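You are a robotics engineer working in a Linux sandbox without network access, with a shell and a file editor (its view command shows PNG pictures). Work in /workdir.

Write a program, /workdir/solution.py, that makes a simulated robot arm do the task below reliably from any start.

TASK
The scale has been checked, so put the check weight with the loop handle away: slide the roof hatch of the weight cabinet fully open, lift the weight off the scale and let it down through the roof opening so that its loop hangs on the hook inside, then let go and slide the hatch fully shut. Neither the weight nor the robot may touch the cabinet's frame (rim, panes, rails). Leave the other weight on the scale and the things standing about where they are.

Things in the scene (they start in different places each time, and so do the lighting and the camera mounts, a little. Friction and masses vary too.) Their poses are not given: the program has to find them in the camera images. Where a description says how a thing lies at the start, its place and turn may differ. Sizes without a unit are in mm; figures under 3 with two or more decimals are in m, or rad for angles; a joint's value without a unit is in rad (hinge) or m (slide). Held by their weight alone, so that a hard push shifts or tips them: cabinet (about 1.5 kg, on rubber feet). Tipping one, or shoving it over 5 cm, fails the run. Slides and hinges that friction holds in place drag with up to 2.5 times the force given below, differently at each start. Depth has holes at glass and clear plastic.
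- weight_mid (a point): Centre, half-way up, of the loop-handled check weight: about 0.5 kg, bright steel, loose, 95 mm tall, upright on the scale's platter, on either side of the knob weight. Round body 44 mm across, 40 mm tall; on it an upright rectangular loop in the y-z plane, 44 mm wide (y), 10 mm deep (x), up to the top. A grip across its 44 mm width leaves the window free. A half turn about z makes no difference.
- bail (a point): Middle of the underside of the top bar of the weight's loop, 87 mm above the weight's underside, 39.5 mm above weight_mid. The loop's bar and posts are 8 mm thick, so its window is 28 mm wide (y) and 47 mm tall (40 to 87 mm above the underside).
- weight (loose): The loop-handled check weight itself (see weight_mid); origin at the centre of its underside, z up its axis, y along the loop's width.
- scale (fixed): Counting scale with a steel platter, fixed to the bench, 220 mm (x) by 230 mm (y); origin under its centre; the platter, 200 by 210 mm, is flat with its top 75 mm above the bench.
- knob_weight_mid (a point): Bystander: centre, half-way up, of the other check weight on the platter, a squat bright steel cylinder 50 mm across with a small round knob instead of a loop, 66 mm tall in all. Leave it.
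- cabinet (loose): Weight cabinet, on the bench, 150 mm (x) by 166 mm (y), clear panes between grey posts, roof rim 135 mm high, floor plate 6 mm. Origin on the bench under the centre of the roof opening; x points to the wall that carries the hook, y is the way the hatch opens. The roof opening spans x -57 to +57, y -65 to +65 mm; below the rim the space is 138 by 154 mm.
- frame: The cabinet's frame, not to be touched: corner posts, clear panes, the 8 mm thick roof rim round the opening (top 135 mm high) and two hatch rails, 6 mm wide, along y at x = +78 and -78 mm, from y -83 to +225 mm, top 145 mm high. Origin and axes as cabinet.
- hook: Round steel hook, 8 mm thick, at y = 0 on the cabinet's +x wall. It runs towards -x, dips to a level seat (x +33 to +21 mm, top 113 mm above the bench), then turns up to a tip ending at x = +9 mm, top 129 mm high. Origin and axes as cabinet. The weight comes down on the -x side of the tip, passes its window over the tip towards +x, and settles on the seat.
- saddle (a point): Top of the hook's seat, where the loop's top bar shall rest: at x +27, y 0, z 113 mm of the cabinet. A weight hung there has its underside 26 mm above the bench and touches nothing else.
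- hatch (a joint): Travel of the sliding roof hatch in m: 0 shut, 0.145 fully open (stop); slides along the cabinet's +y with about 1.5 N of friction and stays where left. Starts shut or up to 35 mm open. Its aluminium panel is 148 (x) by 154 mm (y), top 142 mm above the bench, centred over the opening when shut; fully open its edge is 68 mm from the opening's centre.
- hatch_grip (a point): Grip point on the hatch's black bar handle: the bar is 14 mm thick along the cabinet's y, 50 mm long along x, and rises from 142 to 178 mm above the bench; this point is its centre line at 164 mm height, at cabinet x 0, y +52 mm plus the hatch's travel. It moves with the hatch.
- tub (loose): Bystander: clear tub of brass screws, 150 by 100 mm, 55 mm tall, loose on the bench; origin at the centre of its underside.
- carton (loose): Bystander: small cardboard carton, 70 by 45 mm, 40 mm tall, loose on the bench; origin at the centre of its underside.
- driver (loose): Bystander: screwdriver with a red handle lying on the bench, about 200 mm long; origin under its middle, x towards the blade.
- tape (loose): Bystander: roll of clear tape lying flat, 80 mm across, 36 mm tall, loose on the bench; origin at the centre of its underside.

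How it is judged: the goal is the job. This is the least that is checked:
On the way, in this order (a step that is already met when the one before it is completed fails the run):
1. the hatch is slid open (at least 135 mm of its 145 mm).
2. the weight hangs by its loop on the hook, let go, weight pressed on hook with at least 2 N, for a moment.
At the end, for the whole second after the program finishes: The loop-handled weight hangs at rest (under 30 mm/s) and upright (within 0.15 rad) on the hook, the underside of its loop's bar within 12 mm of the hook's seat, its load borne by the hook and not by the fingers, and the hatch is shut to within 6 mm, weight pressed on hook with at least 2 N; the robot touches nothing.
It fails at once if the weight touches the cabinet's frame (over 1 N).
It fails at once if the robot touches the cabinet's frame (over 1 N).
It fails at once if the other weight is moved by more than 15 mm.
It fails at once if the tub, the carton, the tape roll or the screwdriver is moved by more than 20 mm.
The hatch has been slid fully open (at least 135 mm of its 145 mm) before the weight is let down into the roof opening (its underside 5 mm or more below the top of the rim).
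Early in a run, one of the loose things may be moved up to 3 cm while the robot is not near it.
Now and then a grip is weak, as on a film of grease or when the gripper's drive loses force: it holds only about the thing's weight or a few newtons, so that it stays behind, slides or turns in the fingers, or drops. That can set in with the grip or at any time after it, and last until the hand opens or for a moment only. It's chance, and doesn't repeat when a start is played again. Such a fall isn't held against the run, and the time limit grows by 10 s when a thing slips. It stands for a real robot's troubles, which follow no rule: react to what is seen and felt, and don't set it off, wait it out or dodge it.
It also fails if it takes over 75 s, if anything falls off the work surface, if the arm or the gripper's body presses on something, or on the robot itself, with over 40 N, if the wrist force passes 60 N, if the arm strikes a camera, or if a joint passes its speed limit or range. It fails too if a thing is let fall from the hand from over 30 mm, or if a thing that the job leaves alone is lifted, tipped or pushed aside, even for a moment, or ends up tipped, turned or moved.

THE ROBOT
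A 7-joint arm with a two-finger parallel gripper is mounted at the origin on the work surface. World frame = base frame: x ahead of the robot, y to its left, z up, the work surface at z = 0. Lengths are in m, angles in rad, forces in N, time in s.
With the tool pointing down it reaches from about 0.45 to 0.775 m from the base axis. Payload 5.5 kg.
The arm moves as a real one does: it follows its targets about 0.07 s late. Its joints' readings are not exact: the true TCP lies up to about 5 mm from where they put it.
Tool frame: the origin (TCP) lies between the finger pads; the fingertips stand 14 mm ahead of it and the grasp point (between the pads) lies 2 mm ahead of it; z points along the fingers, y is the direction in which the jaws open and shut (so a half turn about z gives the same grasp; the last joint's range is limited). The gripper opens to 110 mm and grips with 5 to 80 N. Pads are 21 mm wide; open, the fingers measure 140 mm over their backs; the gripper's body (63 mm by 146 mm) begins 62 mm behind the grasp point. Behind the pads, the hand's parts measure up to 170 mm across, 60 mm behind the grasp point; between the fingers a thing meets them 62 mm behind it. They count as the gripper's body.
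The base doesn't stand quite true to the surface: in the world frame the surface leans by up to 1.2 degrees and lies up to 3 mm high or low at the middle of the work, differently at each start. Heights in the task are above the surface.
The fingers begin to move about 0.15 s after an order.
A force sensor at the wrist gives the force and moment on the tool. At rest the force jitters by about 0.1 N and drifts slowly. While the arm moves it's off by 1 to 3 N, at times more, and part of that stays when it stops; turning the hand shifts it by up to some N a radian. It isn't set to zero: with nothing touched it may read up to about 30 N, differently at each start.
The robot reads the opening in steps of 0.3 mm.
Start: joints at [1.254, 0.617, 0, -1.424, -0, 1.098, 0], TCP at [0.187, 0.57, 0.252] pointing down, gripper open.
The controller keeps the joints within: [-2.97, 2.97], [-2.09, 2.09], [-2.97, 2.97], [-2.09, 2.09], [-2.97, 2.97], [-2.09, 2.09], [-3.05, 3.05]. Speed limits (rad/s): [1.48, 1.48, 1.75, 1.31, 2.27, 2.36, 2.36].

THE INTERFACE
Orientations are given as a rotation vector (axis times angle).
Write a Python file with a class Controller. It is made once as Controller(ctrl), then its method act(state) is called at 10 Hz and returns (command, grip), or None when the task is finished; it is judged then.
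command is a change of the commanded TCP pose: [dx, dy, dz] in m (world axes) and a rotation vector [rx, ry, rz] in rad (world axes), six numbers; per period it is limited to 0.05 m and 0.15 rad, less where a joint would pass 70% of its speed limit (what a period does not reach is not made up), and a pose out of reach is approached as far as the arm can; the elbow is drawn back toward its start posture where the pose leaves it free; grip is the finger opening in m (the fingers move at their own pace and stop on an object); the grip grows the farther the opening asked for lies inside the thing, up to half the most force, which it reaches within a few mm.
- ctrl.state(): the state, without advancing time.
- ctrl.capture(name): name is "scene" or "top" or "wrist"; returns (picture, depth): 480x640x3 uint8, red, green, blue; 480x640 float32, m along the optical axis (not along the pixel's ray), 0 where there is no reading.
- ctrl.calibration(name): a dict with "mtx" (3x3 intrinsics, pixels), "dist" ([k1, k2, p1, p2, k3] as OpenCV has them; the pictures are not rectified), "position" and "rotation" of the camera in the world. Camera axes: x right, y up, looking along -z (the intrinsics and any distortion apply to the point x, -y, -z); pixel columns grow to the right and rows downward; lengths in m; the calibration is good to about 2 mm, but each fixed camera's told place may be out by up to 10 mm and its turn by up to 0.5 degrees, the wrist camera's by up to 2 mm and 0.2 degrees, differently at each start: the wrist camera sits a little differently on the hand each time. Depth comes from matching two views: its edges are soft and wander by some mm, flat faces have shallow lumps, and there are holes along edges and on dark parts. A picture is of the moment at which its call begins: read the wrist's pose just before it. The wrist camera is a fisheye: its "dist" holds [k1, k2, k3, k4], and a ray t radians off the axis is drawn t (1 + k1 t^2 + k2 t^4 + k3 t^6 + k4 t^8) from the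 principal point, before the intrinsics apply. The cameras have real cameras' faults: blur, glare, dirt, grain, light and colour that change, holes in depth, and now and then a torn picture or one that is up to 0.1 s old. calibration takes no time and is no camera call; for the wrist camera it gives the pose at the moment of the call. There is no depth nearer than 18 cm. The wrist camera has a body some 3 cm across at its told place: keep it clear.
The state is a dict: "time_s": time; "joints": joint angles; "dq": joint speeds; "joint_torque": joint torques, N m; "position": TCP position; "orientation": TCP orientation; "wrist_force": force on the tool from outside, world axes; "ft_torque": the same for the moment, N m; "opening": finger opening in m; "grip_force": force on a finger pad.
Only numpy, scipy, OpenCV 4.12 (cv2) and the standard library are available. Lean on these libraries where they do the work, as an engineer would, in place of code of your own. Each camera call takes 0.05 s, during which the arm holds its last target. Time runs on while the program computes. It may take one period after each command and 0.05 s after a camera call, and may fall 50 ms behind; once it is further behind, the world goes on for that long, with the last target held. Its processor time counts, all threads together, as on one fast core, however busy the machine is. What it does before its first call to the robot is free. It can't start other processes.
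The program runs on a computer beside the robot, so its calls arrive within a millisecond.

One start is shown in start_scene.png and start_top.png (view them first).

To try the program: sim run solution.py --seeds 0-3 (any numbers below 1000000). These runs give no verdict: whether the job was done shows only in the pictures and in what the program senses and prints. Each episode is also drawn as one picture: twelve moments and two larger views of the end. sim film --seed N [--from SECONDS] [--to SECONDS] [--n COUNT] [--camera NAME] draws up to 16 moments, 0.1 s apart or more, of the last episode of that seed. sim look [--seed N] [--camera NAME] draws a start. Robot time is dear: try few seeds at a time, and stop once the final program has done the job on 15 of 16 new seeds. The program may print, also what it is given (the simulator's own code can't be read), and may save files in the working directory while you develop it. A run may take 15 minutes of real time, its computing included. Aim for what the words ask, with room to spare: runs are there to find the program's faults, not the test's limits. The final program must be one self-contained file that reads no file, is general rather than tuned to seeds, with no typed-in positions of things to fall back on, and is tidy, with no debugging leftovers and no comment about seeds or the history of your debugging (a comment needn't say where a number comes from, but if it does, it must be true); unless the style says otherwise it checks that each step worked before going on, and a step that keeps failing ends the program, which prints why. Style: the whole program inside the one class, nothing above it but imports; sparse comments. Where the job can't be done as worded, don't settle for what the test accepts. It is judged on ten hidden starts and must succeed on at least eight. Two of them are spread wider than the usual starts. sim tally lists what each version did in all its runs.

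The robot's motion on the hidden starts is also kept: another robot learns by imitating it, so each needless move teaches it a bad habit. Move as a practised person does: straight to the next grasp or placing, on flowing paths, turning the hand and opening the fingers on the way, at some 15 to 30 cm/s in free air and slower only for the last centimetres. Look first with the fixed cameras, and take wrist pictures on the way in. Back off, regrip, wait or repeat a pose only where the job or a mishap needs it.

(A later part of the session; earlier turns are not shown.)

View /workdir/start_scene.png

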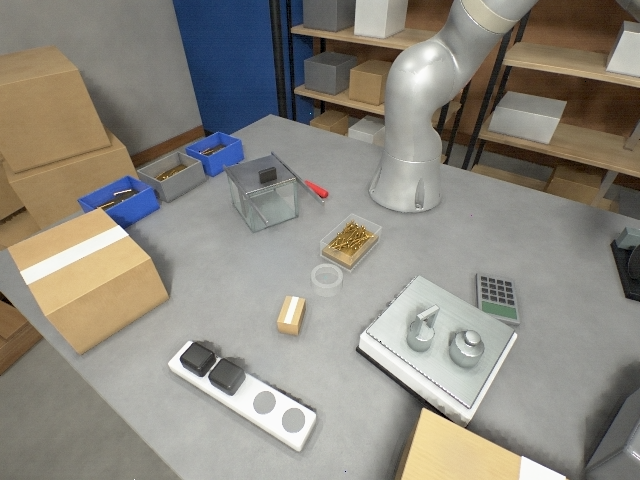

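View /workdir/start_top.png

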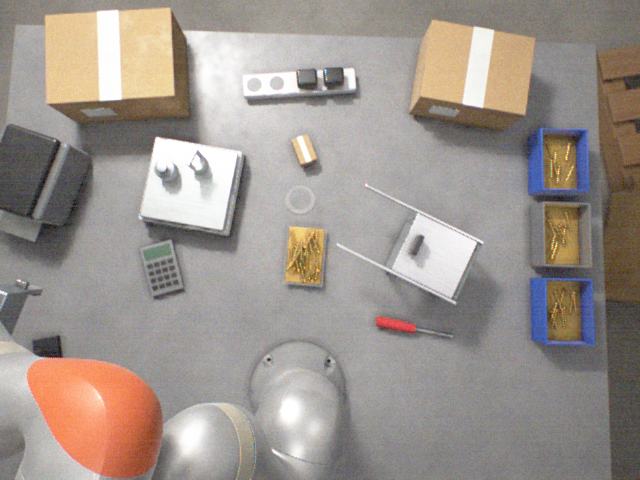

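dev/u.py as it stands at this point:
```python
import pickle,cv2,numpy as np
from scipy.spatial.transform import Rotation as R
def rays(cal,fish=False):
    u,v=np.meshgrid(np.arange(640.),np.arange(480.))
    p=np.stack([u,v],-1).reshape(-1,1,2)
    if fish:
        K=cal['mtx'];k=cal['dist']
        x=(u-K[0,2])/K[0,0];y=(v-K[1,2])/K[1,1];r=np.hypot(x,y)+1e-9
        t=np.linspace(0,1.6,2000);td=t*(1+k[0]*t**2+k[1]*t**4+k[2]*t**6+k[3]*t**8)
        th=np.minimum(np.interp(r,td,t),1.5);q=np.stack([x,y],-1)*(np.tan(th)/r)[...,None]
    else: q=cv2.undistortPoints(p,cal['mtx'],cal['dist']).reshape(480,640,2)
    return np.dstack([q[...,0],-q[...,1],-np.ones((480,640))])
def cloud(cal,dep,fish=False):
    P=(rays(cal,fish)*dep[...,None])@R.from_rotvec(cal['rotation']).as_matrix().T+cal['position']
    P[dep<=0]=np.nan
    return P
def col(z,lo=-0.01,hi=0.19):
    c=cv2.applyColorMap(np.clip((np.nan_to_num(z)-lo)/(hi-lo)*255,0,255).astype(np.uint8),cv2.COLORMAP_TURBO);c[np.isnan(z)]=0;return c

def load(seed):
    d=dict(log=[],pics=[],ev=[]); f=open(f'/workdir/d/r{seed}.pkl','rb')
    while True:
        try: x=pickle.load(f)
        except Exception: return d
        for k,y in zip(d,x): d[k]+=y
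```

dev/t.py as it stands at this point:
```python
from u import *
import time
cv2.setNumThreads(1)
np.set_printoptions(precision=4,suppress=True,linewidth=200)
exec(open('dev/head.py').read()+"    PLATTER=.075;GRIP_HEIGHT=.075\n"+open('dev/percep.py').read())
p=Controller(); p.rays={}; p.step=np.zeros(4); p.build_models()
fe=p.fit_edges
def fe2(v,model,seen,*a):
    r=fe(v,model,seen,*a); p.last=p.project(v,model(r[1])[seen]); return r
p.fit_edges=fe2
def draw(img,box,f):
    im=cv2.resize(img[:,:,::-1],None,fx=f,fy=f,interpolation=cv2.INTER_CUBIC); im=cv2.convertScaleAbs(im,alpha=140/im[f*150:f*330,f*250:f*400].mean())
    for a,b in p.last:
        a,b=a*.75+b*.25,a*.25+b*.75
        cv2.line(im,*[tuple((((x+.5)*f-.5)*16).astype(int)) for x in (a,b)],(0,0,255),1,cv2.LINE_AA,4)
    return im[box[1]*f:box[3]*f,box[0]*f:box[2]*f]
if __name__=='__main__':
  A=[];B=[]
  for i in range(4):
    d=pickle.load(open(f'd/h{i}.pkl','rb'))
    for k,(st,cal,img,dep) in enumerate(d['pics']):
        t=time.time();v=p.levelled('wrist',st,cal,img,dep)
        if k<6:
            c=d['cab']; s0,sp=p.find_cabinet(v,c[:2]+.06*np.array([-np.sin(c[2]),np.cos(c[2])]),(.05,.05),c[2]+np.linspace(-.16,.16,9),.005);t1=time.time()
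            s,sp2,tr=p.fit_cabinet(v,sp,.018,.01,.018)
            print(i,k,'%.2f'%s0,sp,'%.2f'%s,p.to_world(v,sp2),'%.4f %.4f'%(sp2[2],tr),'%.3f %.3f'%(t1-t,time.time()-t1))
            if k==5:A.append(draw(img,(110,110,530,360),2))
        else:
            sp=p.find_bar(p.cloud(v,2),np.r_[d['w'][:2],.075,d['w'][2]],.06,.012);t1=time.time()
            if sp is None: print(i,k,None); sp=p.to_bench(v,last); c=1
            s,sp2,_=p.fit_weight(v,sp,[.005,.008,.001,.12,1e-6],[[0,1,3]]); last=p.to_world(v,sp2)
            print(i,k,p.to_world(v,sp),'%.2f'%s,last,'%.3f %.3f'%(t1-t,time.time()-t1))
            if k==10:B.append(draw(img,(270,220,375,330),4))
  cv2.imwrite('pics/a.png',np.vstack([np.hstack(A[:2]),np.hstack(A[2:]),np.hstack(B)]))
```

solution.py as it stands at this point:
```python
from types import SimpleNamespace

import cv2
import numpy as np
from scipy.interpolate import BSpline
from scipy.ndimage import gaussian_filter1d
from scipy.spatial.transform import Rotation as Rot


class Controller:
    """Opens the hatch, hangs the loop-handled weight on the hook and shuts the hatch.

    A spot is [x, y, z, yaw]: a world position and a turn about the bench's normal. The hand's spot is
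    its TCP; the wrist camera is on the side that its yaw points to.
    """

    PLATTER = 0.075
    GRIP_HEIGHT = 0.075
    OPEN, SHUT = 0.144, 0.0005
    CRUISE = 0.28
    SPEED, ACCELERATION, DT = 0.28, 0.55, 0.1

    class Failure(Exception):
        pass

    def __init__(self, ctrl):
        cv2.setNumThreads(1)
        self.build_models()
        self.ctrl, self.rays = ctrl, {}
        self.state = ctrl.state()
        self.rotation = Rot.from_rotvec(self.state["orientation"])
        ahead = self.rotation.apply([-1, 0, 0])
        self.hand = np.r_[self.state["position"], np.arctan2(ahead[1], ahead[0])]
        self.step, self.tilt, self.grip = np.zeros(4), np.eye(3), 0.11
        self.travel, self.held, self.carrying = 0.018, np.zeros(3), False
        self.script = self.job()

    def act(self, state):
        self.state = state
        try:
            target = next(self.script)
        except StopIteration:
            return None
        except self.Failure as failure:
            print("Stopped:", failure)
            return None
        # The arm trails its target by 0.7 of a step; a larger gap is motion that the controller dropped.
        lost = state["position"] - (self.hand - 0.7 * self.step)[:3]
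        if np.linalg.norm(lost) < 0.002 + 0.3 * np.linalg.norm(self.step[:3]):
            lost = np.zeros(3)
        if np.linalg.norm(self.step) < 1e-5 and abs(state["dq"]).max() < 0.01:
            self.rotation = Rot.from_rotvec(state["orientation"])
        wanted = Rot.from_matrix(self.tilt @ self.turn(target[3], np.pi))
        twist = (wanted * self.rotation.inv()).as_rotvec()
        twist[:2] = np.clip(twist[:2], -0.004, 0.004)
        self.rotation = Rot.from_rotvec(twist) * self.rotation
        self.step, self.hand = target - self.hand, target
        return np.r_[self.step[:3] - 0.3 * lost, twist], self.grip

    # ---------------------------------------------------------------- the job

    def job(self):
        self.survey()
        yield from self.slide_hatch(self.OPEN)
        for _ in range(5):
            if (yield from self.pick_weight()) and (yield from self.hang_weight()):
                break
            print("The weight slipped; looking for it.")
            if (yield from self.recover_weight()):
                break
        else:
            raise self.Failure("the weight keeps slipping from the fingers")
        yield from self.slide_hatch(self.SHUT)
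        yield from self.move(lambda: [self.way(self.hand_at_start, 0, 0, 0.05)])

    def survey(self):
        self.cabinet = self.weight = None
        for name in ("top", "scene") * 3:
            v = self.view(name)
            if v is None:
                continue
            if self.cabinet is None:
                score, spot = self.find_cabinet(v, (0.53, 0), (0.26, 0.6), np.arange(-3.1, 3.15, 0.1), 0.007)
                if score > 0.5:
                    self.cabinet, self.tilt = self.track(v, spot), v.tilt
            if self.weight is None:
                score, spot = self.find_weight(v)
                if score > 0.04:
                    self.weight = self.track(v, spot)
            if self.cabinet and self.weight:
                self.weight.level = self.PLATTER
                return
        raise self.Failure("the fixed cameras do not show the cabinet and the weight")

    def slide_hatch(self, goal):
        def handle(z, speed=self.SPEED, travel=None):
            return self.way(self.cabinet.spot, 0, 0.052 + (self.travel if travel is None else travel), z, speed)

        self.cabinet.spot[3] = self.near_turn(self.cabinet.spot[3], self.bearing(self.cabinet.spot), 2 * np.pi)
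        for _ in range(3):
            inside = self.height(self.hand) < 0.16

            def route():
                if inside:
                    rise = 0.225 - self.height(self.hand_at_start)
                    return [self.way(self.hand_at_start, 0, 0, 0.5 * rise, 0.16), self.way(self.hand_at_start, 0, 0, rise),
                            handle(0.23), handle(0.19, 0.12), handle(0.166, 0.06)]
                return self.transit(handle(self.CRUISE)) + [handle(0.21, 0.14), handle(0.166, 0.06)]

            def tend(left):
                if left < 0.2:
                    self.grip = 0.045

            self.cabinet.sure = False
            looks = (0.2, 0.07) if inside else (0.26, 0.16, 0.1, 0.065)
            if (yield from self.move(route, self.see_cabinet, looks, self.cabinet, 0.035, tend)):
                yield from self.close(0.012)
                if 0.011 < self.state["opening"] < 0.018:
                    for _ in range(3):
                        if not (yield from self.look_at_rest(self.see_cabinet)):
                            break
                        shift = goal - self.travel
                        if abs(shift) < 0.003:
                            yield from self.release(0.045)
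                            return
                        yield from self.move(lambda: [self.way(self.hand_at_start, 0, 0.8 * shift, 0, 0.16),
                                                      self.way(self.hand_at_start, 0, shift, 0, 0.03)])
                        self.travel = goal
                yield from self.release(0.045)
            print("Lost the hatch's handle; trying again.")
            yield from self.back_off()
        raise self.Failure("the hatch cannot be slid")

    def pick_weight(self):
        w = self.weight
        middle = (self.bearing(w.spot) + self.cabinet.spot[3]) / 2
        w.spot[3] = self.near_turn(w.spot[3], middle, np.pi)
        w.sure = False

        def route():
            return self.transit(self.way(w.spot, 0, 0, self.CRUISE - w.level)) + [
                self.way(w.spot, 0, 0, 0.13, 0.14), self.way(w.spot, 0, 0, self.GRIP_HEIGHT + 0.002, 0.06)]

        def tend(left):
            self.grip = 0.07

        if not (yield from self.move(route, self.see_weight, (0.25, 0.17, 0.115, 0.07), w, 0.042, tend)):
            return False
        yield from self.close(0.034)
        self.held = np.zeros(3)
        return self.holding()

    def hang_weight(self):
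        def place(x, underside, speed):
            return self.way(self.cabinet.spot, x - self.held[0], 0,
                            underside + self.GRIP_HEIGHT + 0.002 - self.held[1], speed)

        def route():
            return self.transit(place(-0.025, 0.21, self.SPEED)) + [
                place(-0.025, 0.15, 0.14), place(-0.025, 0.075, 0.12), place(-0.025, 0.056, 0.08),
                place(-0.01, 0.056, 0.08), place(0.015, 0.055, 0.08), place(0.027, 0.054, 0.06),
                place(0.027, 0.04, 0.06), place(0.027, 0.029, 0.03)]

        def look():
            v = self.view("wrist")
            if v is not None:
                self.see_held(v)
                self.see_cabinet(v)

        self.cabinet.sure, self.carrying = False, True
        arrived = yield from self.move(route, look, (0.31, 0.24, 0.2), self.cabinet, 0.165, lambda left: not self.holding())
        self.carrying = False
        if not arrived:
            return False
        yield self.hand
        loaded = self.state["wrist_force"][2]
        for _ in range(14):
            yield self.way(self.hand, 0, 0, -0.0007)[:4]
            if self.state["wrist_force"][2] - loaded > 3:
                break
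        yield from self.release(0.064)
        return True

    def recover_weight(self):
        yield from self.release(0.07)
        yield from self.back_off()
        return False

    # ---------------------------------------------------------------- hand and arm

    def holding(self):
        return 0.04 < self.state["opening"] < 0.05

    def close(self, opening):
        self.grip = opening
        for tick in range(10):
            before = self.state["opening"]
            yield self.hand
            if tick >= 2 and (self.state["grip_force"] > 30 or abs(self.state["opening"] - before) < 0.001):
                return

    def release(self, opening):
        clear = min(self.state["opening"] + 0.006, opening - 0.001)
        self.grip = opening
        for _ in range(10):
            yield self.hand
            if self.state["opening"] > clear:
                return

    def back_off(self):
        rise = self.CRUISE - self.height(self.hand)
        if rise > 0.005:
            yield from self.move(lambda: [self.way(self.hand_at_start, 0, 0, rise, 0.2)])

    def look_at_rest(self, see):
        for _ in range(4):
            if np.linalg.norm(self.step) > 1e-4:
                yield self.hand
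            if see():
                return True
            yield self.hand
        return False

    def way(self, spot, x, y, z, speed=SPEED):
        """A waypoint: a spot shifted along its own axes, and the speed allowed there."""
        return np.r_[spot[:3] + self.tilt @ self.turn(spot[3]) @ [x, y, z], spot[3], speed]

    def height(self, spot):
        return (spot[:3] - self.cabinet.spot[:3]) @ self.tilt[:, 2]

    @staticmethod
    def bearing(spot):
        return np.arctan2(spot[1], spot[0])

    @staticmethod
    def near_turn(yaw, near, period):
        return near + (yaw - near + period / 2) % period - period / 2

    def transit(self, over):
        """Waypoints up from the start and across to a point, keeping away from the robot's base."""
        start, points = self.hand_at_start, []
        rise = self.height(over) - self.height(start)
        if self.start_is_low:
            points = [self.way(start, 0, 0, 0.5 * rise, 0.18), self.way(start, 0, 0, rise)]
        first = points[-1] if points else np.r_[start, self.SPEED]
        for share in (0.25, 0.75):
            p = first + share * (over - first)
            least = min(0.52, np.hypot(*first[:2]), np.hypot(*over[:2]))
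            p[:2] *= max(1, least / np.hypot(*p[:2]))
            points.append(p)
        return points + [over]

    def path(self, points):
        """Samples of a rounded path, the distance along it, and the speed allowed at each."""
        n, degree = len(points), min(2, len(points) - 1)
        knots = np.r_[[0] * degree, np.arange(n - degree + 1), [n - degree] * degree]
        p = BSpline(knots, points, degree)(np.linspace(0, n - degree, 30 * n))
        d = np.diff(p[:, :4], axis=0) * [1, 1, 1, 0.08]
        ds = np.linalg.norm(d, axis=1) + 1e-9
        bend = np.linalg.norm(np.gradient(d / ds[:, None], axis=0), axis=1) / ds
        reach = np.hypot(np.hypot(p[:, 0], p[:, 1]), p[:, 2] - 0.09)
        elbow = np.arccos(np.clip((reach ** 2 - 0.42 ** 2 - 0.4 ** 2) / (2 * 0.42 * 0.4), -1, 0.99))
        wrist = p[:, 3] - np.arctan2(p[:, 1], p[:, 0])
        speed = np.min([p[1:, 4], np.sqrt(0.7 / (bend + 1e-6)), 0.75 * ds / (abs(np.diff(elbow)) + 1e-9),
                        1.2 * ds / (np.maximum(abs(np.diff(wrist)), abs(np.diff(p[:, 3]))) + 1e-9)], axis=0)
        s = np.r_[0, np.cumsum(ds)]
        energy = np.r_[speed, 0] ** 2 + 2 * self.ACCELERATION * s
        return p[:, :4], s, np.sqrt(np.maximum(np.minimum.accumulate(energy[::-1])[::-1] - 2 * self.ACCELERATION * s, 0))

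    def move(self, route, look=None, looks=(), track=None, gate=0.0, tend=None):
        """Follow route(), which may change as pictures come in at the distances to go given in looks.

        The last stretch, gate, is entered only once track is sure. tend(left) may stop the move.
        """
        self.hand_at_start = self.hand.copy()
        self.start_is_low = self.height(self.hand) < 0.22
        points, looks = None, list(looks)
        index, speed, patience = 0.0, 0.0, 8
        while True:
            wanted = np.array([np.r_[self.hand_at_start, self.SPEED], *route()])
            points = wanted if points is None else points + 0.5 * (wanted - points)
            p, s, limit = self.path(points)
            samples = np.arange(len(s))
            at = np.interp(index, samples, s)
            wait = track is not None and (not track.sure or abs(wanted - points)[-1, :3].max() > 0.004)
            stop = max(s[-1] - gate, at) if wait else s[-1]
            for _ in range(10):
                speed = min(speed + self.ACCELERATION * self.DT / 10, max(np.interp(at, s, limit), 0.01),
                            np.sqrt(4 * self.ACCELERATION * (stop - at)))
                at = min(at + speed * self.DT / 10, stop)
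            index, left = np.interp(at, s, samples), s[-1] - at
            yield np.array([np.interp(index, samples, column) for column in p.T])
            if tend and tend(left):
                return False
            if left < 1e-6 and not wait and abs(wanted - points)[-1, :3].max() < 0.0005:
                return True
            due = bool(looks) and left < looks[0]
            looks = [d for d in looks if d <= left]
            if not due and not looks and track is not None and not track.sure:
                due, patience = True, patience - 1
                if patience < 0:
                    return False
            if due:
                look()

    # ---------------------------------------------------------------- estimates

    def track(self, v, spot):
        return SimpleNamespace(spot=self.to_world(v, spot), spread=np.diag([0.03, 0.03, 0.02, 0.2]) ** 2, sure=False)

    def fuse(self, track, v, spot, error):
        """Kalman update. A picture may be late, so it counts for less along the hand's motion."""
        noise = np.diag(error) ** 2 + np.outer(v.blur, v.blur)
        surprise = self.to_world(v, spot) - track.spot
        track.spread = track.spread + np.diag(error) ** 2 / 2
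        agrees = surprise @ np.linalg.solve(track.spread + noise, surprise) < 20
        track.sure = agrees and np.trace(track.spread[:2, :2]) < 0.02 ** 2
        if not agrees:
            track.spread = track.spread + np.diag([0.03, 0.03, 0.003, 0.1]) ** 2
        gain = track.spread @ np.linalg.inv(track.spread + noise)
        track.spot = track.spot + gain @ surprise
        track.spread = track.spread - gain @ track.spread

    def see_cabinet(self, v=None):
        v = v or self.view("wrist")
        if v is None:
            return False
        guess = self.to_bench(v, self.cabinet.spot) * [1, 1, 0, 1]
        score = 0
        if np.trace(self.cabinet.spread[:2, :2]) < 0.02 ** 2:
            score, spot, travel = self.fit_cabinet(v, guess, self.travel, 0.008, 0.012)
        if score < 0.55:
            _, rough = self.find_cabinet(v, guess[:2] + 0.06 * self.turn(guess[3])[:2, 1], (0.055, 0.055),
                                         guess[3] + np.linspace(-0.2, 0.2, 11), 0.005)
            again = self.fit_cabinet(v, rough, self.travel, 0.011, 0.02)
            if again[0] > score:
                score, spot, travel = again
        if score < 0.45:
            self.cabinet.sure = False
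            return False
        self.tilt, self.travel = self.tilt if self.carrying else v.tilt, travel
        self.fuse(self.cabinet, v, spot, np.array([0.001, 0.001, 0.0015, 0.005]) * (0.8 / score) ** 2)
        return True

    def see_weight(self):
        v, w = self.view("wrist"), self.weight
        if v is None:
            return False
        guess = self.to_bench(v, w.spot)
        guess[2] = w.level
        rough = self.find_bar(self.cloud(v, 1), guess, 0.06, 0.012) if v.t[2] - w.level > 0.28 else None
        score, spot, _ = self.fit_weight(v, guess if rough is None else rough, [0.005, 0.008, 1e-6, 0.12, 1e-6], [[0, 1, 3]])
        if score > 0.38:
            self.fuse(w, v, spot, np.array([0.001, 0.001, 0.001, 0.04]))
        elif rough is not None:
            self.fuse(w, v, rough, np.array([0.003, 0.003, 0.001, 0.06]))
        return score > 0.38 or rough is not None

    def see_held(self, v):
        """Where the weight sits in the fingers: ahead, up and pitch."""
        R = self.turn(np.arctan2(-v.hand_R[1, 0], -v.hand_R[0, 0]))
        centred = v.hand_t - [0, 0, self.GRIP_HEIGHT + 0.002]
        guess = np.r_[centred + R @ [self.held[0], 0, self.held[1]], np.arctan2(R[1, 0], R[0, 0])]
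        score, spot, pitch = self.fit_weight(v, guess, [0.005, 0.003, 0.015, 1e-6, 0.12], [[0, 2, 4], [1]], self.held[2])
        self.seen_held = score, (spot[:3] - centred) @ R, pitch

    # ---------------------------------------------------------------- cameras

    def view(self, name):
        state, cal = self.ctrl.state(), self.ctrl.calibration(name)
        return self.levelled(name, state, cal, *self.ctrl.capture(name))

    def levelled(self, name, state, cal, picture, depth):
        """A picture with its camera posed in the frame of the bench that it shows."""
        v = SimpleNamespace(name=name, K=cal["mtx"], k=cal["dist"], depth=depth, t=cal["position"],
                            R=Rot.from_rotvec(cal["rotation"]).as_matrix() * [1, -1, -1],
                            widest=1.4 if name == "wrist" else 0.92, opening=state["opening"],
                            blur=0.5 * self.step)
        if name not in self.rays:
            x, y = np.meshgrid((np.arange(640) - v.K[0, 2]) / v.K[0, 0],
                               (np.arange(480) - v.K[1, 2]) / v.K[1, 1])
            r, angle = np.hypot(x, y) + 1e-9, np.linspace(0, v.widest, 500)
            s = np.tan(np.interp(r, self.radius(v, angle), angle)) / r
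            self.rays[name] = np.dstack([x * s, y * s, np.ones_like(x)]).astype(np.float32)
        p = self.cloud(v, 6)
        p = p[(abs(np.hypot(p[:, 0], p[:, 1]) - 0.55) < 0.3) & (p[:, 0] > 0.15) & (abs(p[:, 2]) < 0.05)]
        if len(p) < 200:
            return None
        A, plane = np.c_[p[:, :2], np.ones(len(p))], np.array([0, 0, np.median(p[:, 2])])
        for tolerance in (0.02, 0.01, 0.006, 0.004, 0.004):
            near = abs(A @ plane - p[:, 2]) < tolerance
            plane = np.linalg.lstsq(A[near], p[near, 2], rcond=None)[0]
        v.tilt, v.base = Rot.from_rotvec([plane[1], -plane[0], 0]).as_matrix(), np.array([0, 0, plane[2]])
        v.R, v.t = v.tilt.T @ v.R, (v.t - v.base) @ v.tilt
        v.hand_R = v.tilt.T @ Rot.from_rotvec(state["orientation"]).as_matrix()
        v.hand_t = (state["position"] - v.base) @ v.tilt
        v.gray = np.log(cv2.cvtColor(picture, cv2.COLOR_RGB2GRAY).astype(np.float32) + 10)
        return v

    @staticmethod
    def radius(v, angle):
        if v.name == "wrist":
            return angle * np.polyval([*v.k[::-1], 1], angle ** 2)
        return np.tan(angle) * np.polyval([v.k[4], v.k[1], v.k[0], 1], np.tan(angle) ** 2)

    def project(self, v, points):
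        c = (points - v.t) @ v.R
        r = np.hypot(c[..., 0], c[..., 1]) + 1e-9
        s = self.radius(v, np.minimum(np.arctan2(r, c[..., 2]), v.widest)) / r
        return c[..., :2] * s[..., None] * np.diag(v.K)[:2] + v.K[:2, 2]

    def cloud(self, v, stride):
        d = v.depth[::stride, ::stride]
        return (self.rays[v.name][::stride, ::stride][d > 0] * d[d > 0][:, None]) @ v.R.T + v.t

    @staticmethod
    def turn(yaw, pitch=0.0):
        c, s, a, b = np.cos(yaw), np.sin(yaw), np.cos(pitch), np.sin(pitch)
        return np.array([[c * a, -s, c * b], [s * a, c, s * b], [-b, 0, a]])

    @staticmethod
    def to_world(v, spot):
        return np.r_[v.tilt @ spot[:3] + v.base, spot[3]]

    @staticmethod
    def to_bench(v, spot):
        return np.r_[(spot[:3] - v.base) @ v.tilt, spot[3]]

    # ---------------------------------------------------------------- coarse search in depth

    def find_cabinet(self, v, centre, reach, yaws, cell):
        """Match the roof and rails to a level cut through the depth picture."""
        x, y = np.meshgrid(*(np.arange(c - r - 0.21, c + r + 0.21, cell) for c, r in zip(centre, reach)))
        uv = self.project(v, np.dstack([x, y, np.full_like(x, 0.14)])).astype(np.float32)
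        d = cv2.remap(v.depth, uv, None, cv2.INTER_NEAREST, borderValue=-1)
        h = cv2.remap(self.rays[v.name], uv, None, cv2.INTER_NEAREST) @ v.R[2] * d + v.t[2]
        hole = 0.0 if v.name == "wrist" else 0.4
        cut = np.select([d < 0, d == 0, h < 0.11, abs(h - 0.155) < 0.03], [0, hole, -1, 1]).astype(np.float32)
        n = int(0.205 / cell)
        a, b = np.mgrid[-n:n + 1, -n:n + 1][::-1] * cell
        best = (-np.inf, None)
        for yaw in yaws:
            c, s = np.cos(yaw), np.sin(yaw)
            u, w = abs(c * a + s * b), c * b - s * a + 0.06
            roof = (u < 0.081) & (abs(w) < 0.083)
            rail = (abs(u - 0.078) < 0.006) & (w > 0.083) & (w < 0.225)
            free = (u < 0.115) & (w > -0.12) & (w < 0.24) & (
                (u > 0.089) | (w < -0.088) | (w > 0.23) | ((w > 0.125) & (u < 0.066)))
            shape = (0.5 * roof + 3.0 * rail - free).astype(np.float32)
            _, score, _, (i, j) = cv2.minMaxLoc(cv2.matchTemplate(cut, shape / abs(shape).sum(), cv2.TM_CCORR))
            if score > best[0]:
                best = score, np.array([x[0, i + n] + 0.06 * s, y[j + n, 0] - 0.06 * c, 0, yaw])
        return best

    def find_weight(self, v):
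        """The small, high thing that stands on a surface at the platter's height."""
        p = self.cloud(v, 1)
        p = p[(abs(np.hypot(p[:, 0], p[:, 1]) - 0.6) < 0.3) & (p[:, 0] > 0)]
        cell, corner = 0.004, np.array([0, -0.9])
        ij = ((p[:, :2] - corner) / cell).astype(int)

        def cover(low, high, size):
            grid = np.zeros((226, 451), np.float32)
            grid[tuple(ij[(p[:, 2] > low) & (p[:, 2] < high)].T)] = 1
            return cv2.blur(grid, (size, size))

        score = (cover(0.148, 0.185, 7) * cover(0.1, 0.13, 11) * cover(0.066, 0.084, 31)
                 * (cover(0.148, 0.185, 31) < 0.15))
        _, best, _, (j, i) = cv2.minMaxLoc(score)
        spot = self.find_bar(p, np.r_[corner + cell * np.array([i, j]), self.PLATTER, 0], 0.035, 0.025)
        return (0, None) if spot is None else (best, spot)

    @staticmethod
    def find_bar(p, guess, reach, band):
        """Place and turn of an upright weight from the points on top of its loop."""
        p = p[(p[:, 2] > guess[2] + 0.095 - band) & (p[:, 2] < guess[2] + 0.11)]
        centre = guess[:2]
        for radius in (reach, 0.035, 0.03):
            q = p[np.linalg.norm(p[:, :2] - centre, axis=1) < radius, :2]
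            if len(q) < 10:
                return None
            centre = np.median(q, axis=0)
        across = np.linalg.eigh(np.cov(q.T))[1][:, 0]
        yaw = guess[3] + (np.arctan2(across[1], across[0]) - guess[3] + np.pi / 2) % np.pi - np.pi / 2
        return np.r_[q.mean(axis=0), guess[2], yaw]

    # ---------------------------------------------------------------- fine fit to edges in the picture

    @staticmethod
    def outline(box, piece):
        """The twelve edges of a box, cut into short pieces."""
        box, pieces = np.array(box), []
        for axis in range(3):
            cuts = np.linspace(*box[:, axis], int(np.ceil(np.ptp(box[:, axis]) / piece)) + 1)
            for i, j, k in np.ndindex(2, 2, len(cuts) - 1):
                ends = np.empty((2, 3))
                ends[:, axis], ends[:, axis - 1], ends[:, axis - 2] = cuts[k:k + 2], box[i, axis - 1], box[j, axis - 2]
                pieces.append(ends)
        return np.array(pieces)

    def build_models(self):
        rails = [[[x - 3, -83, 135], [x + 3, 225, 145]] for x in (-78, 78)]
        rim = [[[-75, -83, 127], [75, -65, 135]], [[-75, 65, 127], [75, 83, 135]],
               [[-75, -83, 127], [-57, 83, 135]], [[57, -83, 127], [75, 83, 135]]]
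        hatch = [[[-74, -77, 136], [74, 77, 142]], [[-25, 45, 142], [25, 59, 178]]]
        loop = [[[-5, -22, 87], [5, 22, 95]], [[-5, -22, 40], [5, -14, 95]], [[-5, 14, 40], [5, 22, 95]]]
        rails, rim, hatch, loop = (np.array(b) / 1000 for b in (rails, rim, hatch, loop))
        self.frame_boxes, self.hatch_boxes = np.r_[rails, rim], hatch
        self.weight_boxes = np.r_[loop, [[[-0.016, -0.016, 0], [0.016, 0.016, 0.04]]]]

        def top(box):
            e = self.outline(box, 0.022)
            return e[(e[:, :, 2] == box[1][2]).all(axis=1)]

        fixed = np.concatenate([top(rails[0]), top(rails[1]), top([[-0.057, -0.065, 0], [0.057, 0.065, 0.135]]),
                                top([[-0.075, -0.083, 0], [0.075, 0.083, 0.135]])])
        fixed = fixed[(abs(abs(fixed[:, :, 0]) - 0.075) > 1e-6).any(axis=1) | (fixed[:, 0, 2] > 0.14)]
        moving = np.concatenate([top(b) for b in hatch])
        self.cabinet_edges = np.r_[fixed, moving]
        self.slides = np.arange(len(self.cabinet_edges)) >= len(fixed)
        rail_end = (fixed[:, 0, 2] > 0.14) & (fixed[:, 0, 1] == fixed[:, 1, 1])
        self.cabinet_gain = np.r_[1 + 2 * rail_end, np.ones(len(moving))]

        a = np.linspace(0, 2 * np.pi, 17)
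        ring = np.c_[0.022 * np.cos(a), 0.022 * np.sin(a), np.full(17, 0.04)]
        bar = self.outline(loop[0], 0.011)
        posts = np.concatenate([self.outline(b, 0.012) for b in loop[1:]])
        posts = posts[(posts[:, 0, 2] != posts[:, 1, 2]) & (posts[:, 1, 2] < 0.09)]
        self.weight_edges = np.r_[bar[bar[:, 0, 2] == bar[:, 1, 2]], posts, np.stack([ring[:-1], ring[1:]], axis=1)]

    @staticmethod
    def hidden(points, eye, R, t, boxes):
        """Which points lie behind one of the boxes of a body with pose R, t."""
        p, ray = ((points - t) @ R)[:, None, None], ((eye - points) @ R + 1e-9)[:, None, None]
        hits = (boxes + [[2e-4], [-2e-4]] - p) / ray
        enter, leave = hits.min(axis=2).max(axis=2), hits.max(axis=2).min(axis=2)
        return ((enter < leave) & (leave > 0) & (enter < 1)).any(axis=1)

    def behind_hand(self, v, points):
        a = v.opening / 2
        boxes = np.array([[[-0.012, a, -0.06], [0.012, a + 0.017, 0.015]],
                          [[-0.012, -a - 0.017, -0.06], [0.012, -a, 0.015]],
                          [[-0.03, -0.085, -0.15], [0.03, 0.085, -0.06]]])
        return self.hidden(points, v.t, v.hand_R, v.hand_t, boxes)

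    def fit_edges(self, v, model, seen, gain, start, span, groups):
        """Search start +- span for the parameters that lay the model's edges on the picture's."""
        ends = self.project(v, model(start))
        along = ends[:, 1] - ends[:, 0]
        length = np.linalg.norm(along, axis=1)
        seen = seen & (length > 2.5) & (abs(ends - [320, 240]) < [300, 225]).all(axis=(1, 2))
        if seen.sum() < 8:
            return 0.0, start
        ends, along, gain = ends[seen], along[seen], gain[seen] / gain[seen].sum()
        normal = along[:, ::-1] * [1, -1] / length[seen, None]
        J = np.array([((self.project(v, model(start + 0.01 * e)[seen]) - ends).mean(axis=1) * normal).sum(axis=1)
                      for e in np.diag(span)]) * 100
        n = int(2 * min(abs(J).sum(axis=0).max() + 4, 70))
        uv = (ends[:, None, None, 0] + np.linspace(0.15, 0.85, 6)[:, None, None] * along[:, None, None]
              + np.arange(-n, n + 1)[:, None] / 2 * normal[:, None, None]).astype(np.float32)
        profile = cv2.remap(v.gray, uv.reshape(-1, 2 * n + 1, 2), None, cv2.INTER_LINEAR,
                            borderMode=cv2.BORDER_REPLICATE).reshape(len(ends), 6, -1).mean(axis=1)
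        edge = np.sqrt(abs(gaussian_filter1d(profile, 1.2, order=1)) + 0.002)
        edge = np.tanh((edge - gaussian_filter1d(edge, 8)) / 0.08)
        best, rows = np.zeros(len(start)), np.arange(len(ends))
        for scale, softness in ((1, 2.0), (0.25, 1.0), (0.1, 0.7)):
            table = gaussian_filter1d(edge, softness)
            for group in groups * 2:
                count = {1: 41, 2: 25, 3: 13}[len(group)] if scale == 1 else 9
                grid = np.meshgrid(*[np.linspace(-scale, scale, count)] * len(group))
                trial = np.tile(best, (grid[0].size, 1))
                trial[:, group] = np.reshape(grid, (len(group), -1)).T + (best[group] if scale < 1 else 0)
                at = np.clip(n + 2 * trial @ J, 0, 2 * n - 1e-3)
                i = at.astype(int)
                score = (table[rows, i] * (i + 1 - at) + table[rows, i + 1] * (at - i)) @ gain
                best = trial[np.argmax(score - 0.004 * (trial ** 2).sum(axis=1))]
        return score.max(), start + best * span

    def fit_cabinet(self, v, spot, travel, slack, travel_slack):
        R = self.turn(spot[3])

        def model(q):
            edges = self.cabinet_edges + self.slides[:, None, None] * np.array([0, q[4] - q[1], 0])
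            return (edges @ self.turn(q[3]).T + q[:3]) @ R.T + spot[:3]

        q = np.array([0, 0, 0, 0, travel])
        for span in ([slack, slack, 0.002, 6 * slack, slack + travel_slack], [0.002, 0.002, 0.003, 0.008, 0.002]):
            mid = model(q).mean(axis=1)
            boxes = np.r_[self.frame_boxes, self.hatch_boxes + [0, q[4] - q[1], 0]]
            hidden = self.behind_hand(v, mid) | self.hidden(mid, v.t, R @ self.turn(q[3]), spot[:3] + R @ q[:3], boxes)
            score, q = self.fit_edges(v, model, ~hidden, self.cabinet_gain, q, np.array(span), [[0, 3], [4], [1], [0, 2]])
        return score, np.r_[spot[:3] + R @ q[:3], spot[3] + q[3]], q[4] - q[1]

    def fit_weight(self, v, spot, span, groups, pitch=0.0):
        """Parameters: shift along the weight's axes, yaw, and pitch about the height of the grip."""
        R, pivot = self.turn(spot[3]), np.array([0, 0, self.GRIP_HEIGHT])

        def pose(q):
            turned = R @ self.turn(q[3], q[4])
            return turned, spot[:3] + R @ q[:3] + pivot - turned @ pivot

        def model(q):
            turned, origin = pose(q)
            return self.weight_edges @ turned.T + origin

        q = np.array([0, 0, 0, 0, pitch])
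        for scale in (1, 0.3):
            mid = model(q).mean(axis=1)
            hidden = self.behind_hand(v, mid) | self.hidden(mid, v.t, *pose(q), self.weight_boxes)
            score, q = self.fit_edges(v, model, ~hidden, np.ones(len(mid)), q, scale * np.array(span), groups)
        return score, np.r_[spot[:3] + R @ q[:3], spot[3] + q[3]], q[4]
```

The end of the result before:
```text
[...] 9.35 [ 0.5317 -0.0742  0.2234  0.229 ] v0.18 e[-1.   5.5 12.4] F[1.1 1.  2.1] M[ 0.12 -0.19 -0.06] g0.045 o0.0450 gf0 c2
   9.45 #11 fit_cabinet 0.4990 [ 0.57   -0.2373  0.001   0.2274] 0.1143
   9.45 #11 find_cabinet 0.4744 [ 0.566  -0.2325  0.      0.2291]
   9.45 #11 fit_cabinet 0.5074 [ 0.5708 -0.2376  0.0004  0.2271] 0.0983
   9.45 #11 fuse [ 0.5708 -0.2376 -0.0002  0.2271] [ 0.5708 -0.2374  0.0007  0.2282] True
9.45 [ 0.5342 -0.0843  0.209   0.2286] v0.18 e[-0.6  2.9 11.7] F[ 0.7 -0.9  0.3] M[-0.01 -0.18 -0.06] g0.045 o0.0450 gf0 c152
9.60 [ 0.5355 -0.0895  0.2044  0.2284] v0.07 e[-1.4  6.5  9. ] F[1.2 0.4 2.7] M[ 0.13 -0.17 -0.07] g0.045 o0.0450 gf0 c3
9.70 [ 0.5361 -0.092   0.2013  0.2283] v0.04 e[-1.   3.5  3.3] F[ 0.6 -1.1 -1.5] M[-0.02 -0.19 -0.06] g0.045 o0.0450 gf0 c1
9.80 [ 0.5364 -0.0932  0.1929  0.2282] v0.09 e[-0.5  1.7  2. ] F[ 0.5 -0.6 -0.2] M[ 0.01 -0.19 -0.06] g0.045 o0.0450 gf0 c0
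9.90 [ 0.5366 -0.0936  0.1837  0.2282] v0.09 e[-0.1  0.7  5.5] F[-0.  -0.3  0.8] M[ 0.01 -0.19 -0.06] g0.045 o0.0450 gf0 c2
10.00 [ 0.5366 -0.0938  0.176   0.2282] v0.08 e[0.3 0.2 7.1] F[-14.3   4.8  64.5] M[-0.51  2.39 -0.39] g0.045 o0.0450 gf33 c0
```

```bash
cd /workdir; python3 - <<'E'
s=open('dev/percep.py').read()
a=s.index("    def find_cabinet"); b=s.index("    def find_weight")
s=s[:a]+'''    def roof_cut(self, v, x, y):
        """+1 where the depth picture shows something at the roof's height, -1 where it sees past."""
        uv = self.project(v, np.dstack([x, y, np.full_like(x, 0.14)])).astype(np.float32)
        d = cv2.remap(v.depth, uv, None, cv2.INTER_NEAREST, borderValue=-1)
        h = cv2.remap(self.rays[v.name], uv, None, cv2.INTER_NEAREST) @ v.R[2] * d + v.t[2]
        hole = 0.0 if v.name == "wrist" else 0.4
        return np.select([d < 0, d == 0, h < 0.11, abs(h - 0.155) < 0.03], [0, hole, -1, 1]).astype(np.float32), h

    def find_cabinet(self, v, centre, reach, yaws, cell, most_travel):
        x, y = np.meshgrid(*(np.arange(c - r - 0.21, c + r + 0.21, cell) for c, r in zip(centre, reach)))
        cut, n = self.roof_cut(v, x, y)[0], int(0.205 / cell)
        a, b = np.mgrid[-n:n + 1, -n:n + 1][::-1] * cell
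        best = (-np.inf, None)
        for yaw in yaws:
            c, s = np.cos(yaw), np.sin(yaw)
            u, w = abs(c * a + s * b), c * b - s * a + 0.06
            roof = (u < 0.081) & (abs(w) < 0.083) & ((u > 0.057) | (w < -0.065) | (w > most_travel - 0.077))
            rail = (abs(u - 0.078) < 0.006) & (w > 0.083) & (w < 0.225)
            free = (u < 0.115) & (w > -0.12) & (w < 0.24) & (
                (u > 0.089) | (w < -0.088) | (w > 0.23) | ((w > most_travel + 0.09) & (u < 0.066)))
            shape = (0.5 * roof + 3.0 * rail - free).astype(np.float32)
            _, score, _, (i, j) = cv2.minMaxLoc(cv2.matchTemplate(cut, shape / abs(shape).sum(), cv2.TM_CCORR))
            if score > best[0]:
                best = score, np.array([x[0, i + n] + 0.06 * s, y[j + n, 0] - 0.06 * c, 0, yaw])
        return best

    def find_travel(self, v, spot):
        strip = np.dstack(np.meshgrid(np.arange(-50, 51, 5), np.arange(-77, 222))) / 1000
        cut, h = self.roof_cut(v, *np.moveaxis(strip @ self.turn(spot[3])[:2, :2].T + spot[:2], 2, 0))
        cut[(cut > 0) & (h < 0.1385)] = -1
        return np.argmax(np.convolve(cut.sum(axis=1), np.ones(154), "valid")) / 1000

'''+s[b:]
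s=s.replace("""        if seen.sum() < 8:
            return 0.0, start
""","""        support = np.full(len(seen), np.nan)
        if seen.sum() < 8:
            return support, start
""").replace("""                score = (table[rows, i] * (i + 1 - at) + table[rows, i + 1] * (at - i)) @ gain
                best = trial[np.argmax(score - 0.004 * (trial ** 2).sum(axis=1))]
        return score.max(), start + best * span
""","""                strength = table[rows, i] * (i + 1 - at) + table[rows, i + 1] * (at - i)
                winner = np.argmax(strength @ gain - 0.004 * (trial ** 2).sum(axis=1))
                best, support[seen] = trial[winner], strength[winner]
        return support, start + best * span

    @staticmethod
    def score(support):
        support = support[~np.isnan(support)]
        return support.sum() / (len(support) + 1)
""").replace('''picture's."""
        ends''','''picture's.

        Also returns how well each piece of edge shows there.
        """
        ends''').replace("score, q = self.fit_edges","support, q = self.fit_edges").replace("""        return score, np.r_[spot[:3] + R @ q[:3], spot[3] + q[3]], q[4] - q[1]""","""        across = self.cabinet_edges[:, 0, 1] == self.cabinet_edges[:, 1, 1]
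        parts = [self.score(support[part]) for part in (~across, across & self.slides, across & ~self.slides)]
        self.parts = parts
        return min(parts[0], parts[1], parts[2] + 0.15), np.r_[spot[:3] + R @ q[:3], spot[3] + q[3]], q[4] - q[1]""").replace("return score, np.r_[spot[:3] + R @ q[:3], spot[3] + q[3]], q[4]\n","return self.score(support), np.r_[spot[:3] + R @ q[:3], spot[3] + q[3]], q[4]\n")
open('dev/percep.py','w').write(s)
s=open('dev/task.py').read()
s=s.replace("0.1), 0.007)","0.1), 0.007, 0.035)").replace("11), 0.005)","11), 0.005, 0.145)").replace("self.fit_cabinet(v, rough, self.travel, 0.011, 0.02)","self.fit_cabinet(v, rough, self.find_travel(v, rough), 0.011, 0.008)")
s=s.replace("""                yield from self.close(0.012)
                if 0.011 < self.state["opening"] < 0.018:""","""                # The fingers only enclose the handle: a firm grip binds the hatch and drags the light cabinet.
                yield from self.close(0.0152)
                if self.state["opening"] < 0.018:""").replace("""                            return
                        yield from self.move(lambda: [self.way(self.hand_at_start, 0, 0.8""","""                            return
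                        shift += 0.0006 * np.sign(shift)
                        yield from self.move(lambda: [self.way(self.hand_at_start, 0, 0.8""").replace("0, shift, 0, 0.03)","0, shift, 0, 0.05)")
s=s.replace("""            wanted = np.array([np.r_[self.hand_at_start, self.SPEED], *route()])
""","""            wanted = np.array(route())
            wanted = np.r_[[np.r_[self.hand_at_start, wanted[0, 4]]], wanted]
""").replace("""abs(self.state["opening"] - before) < 0.001):""","""abs(self.state["opening"] - before) < 0.001
                              or self.state["opening"] < opening + 0.001):""")
open('dev/task.py','w').write(s)
E
sed -i 's/0.144, 0.0005/0.1438, 0.001/' dev/top.py
cat dev/head.py dev/top.py dev/task.py dev/percep.py > solution.py
cat > dev/off.py <<'E'
from u import *
import time,sys
np.set_printoptions(precision=4,suppress=True,linewidth=200)
exec(open('/workdir/solution.py').read())
class F:
    def state(s): return dict(position=np.zeros(3),orientation=np.array([0,np.pi,0]))
p=Controller(F())
fe=p.fit_edges
def fe2(v,model,seen,*a):
    r=fe(v,model,seen,*a); p.last=p.project(v,model(r[1])[seen]); return r
p.fit_edges=fe2
def draw(img,box,f,E):
    im=cv2.resize(img[:,:,::-1],None,fx=f,fy=f,interpolation=cv2.INTER_CUBIC); im=cv2.convertScaleAbs(im,alpha=130/im[f*150:f*330,f*250:f*400].mean())
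    for a,b in E:
        a,b=a*.75+b*.25,a*.25+b*.75
        cv2.line(im,*[tuple((((x+.5)*f-.5)*16).astype(int)) for x in (a,b)],(0,0,255),1,cv2.LINE_AA,4)
    return im[box[1]*f:box[3]*f,box[0]*f:box[2]*f]
def grid(L,n):
    L=L+[np.zeros_like(L[0])]*(-len(L)%n); return np.vstack([np.hstack(L[i:i+n]) for i in range(0,len(L),n)])
E
cat > dev/t.py <<'E'
from off import *
def one(st,cal,img,dep,c):
    v=p.levelled('wrist',st,cal,img,dep)
    s0,sp=p.find_cabinet(v,c[:2]+.06*np.array([-np.sin(c[2]),np.cos(c[2])]),(.055,.055),c[2]+np.linspace(-.2,.2,11),.005,.145);t0=p.find_travel(v,sp)
    s,sp2,tr=p.fit_cabinet(v,sp,t0,.011,.008); a=np.array(p.parts)
    p.fit_cabinet(v,sp+[0,.03,0,0],t0,.008,.012)
    print('%.2f'%s0,sp,t0,a,p.to_world(v,sp2),'%.4f'%tr,'wrong',np.array(p.parts))
for i in range(4):
    d=pickle.load(open(f'd/h{i}.pkl','rb'))
    for x in d['pics'][:6]: one(*x,d['cab'])
    print()
for x in load(0)['pics'][5:]: one(*x[1:5],np.array([.575,-.26,.22]))
E
python3 dev/t.py
```

```text
0.39 [ 0.5852 -0.2833  0.      0.2384] 0.014 [0.3456 0.3779 0.11  ] [ 0.5876 -0.2792 -0.0018  0.2357] 0.0177 wrong [0.3431 0.3783 0.0959]
0.44 [ 0.5852 -0.2833  0.      0.2384] 0.015 [0.5518 0.6293 0.5824] [ 0.5842 -0.2841  0.0014  0.2329] 0.0202 wrong [0.535  0.0942 0.2239]
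0.52 [ 0.5828 -0.3038  0.      0.1984] 0.017 [0.6551 0.7191 0.6296] [ 0.5873 -0.3022  0.      0.2331] 0.0190 wrong [0.5856 0.1765 0.3706]
0.58 [ 0.5828 -0.3038  0.      0.1984] 0.017 [0.7885 0.9041 0.6779] [ 0.5875 -0.3038  0.0004  0.2309] 0.0197 wrong [0.6752 0.1544 0.424 ]
0.57 [ 0.5828 -0.3038  0.      0.1984] 0.017 [0.7949 0.9281 0.6878] [ 0.5872 -0.3043  0.0007  0.23  ] 0.0197 wrong [0.668  0.1355 0.3839]
0.42 [ 0.5828 -0.3038  0.      0.1984] 0.017 [0.8    0.9098 0.6307] [ 0.5865 -0.3036 -0.0001  0.2274] 0.0185 wrong [0.6963 0.1672 0.0936]

0.79 [ 0.6362 -0.1903  0.     -0.3016] 0.006 [0.5938 0.4052 0.6098] [ 0.6348 -0.1986 -0.0033 -0.3064] 0.0151 wrong [0.5807 0.089  0.0463]
0.74 [ 0.6362 -0.2003  0.     -0.3016] 0.015 [0.7113 0.5918 0.3527] [ 0.6363 -0.1994 -0.0032 -0.3016] 0.0138 wrong [0.649  0.1859 0.035 ]
0.73 [ 0.6362 -0.2003  0.     -0.3016] 0.014 [0.7937 0.7275 0.2712] [ 0.6361 -0.2014 -0.003  -0.303 ] 0.0146 wrong [0.7065 0.1432 0.0834]
0.70 [ 0.6339 -0.1945  0.     -0.3416] 0.009 [0.8114 0.8971 0.5051] [ 0.6366 -0.2017 -0.003  -0.3011] 0.0143 wrong [ 0.1266  0.1161 -0.0575]
0.65 [ 0.6362 -0.2003  0.     -0.3016] 0.014 [0.8178 0.8748 0.4495] [ 0.6367 -0.2012 -0.0026 -0.3016] 0.0135 wrong [0.7226 0.2589 0.0311]
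0.51 [ 0.6412 -0.1953  0.     -0.3016] 0.007 [0.8512 0.8386 0.4639] [ 0.6364 -0.2019 -0.003  -0.303 ] 0.0138 wrong [0.7608 0.2844 0.0702]

0.44 [ 0.4669 -0.3325  0.     -0.3416] 0.023 [0.584  0.4452 0.3041] [ 0.4683 -0.34   -0.0064 -0.3358] 0.0319 wrong [0.5332 0.449  0.0759]
0.56 [ 0.4719 -0.3275  0.     -0.3416] 0.016 [0.6787 0.6344 0.4652] [ 0.4708 -0.3355 -0.0024 -0.338 ] 0.0264 wrong [0.6167 0.1547 0.2833]
0.57 [ 0.4719 -0.3325  0.     -0.3416] 0.02 [0.7701 0.6366 0.6546] [ 0.4708 -0.3373 -0.0044 -0.3384] 0.0254 wrong [0.6585 0.1165 0.3566]
0.60 [ 0.4447 -0.3917  0.     -0.3816] 0.085 [0.5536 0.7887 0.0235] [ 0.447  -0.4029 -0.0062 -0.3411] 0.0938 wrong [ 0.1175  0.051  -0.0107]
0.55 [ 0.4719 -0.3325  0.     -0.3416] 0.019 [0.7277 0.8374 0.7947] [ 0.4703 -0.3372 -0.0045 -0.3416] 0.0235 wrong [0.6753 0.2395 0.0629]
0.49 [ 0.4719 -0.3325  0.     -0.3416] 0.019 [0.816  0.8037 0.8348] [ 0.4702 -0.3374 -0.0049 -0.3432] 0.0238 wrong [ 0.7374  0.0347 -0.0271]

0.37 [ 0.6323 -0.171   0.      0.2584] 0.01 [0.4883 0.4005 0.2131] [ 0.6335 -0.1838 -0.0008  0.2271] 0.0267 wrong [ 0.5038  0.3742 -0.0579]
0.48 [ 0.63   -0.1716  0.      0.2184] 0.011 [0.529  0.4932 0.4353] [ 0.6344 -0.1835  0.0019  0.2277] 0.0250 wrong [ 0.4796  0.1429 -0.0187]
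0.57 [ 0.6373 -0.176   0.      0.2584] 0.018 [0.6511 0.7354 0.5436] [ 0.6361 -0.1832  0.0006  0.2341] 0.0229 wrong [0.5734 0.1397 0.4312]
0.60 [ 0.635  -0.1816  0.      0.2184] 0.021 [0.756  0.8543 0.7756] [ 0.6362 -0.1834  0.0009  0.2319] 0.0231 wrong [0.6359 0.1934 0.483 ]
0.57 [ 0.6373 -0.176   0.      0.2584] 0.017 [0.7359 0.8442 0.8064] [ 0.6365 -0.1831  0.0013  0.2326] 0.0226 wrong [ 0.6234  0.256  -0.0933]
0.43 [ 0.6373 -0.176   0.      0.2584] 0.016 [0.7482 0.7542 0.6311] [ 0.6364 -0.1837  0.0009  0.2327] 0.0227 wrong [0.5987 0.2827 0.1609]

0.29 [ 0.5776 -0.2955  0.      0.18  ] 0.0 [0.8405 0.6788 0.4478] [ 0.5864 -0.3044  0.0006  0.2271] 0.0198 wrong [0.7521 0.679  0.0974]
0.32 [ 0.565 -0.24   0.     0.22 ] 0.075 [0.8165 0.6    0.4767] [ 0.5721 -0.2444  0.0006  0.23  ] 0.0831 wrong [0.7367 0.1473 0.323 ]
0.31 [ 0.565 -0.23   0.     0.22 ] 0.07 [0.8078 0.5233 0.4477] [ 0.5707 -0.2385  0.0003  0.2282] 0.0825 wrong [0.6772 0.0743 0.0629]
0.61 [ 0.5723 -0.2344  0.      0.26  ] 0.076 [0.7897 0.9275 0.6441] [ 0.5709 -0.2373  0.0003  0.2284] 0.0780 wrong [0.6426 0.1157 0.0417]
0.60 [ 0.57 -0.24  0.    0.22] 0.081 [0.7843 0.8826 0.5611] [ 0.5709 -0.237   0.0006  0.2293] 0.0778 wrong [0.6837 0.1483 0.2329]
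0.62 [ 0.5723 -0.2344  0.      0.26  ] 0.074 [0.7521 0.8867 0.5227] [ 0.5706 -0.2374 -0.0001  0.2303] 0.0784 wrong [0.6447 0.1885 0.2335]
0.54 [ 0.565 -0.235  0.     0.22 ] 0.073 [0.7409 0.8806 0.4631] [ 0.5701 -0.2379 -0.0001  0.2269] 0.0784 wrong [0.5737 0.1829 0.0198]
```

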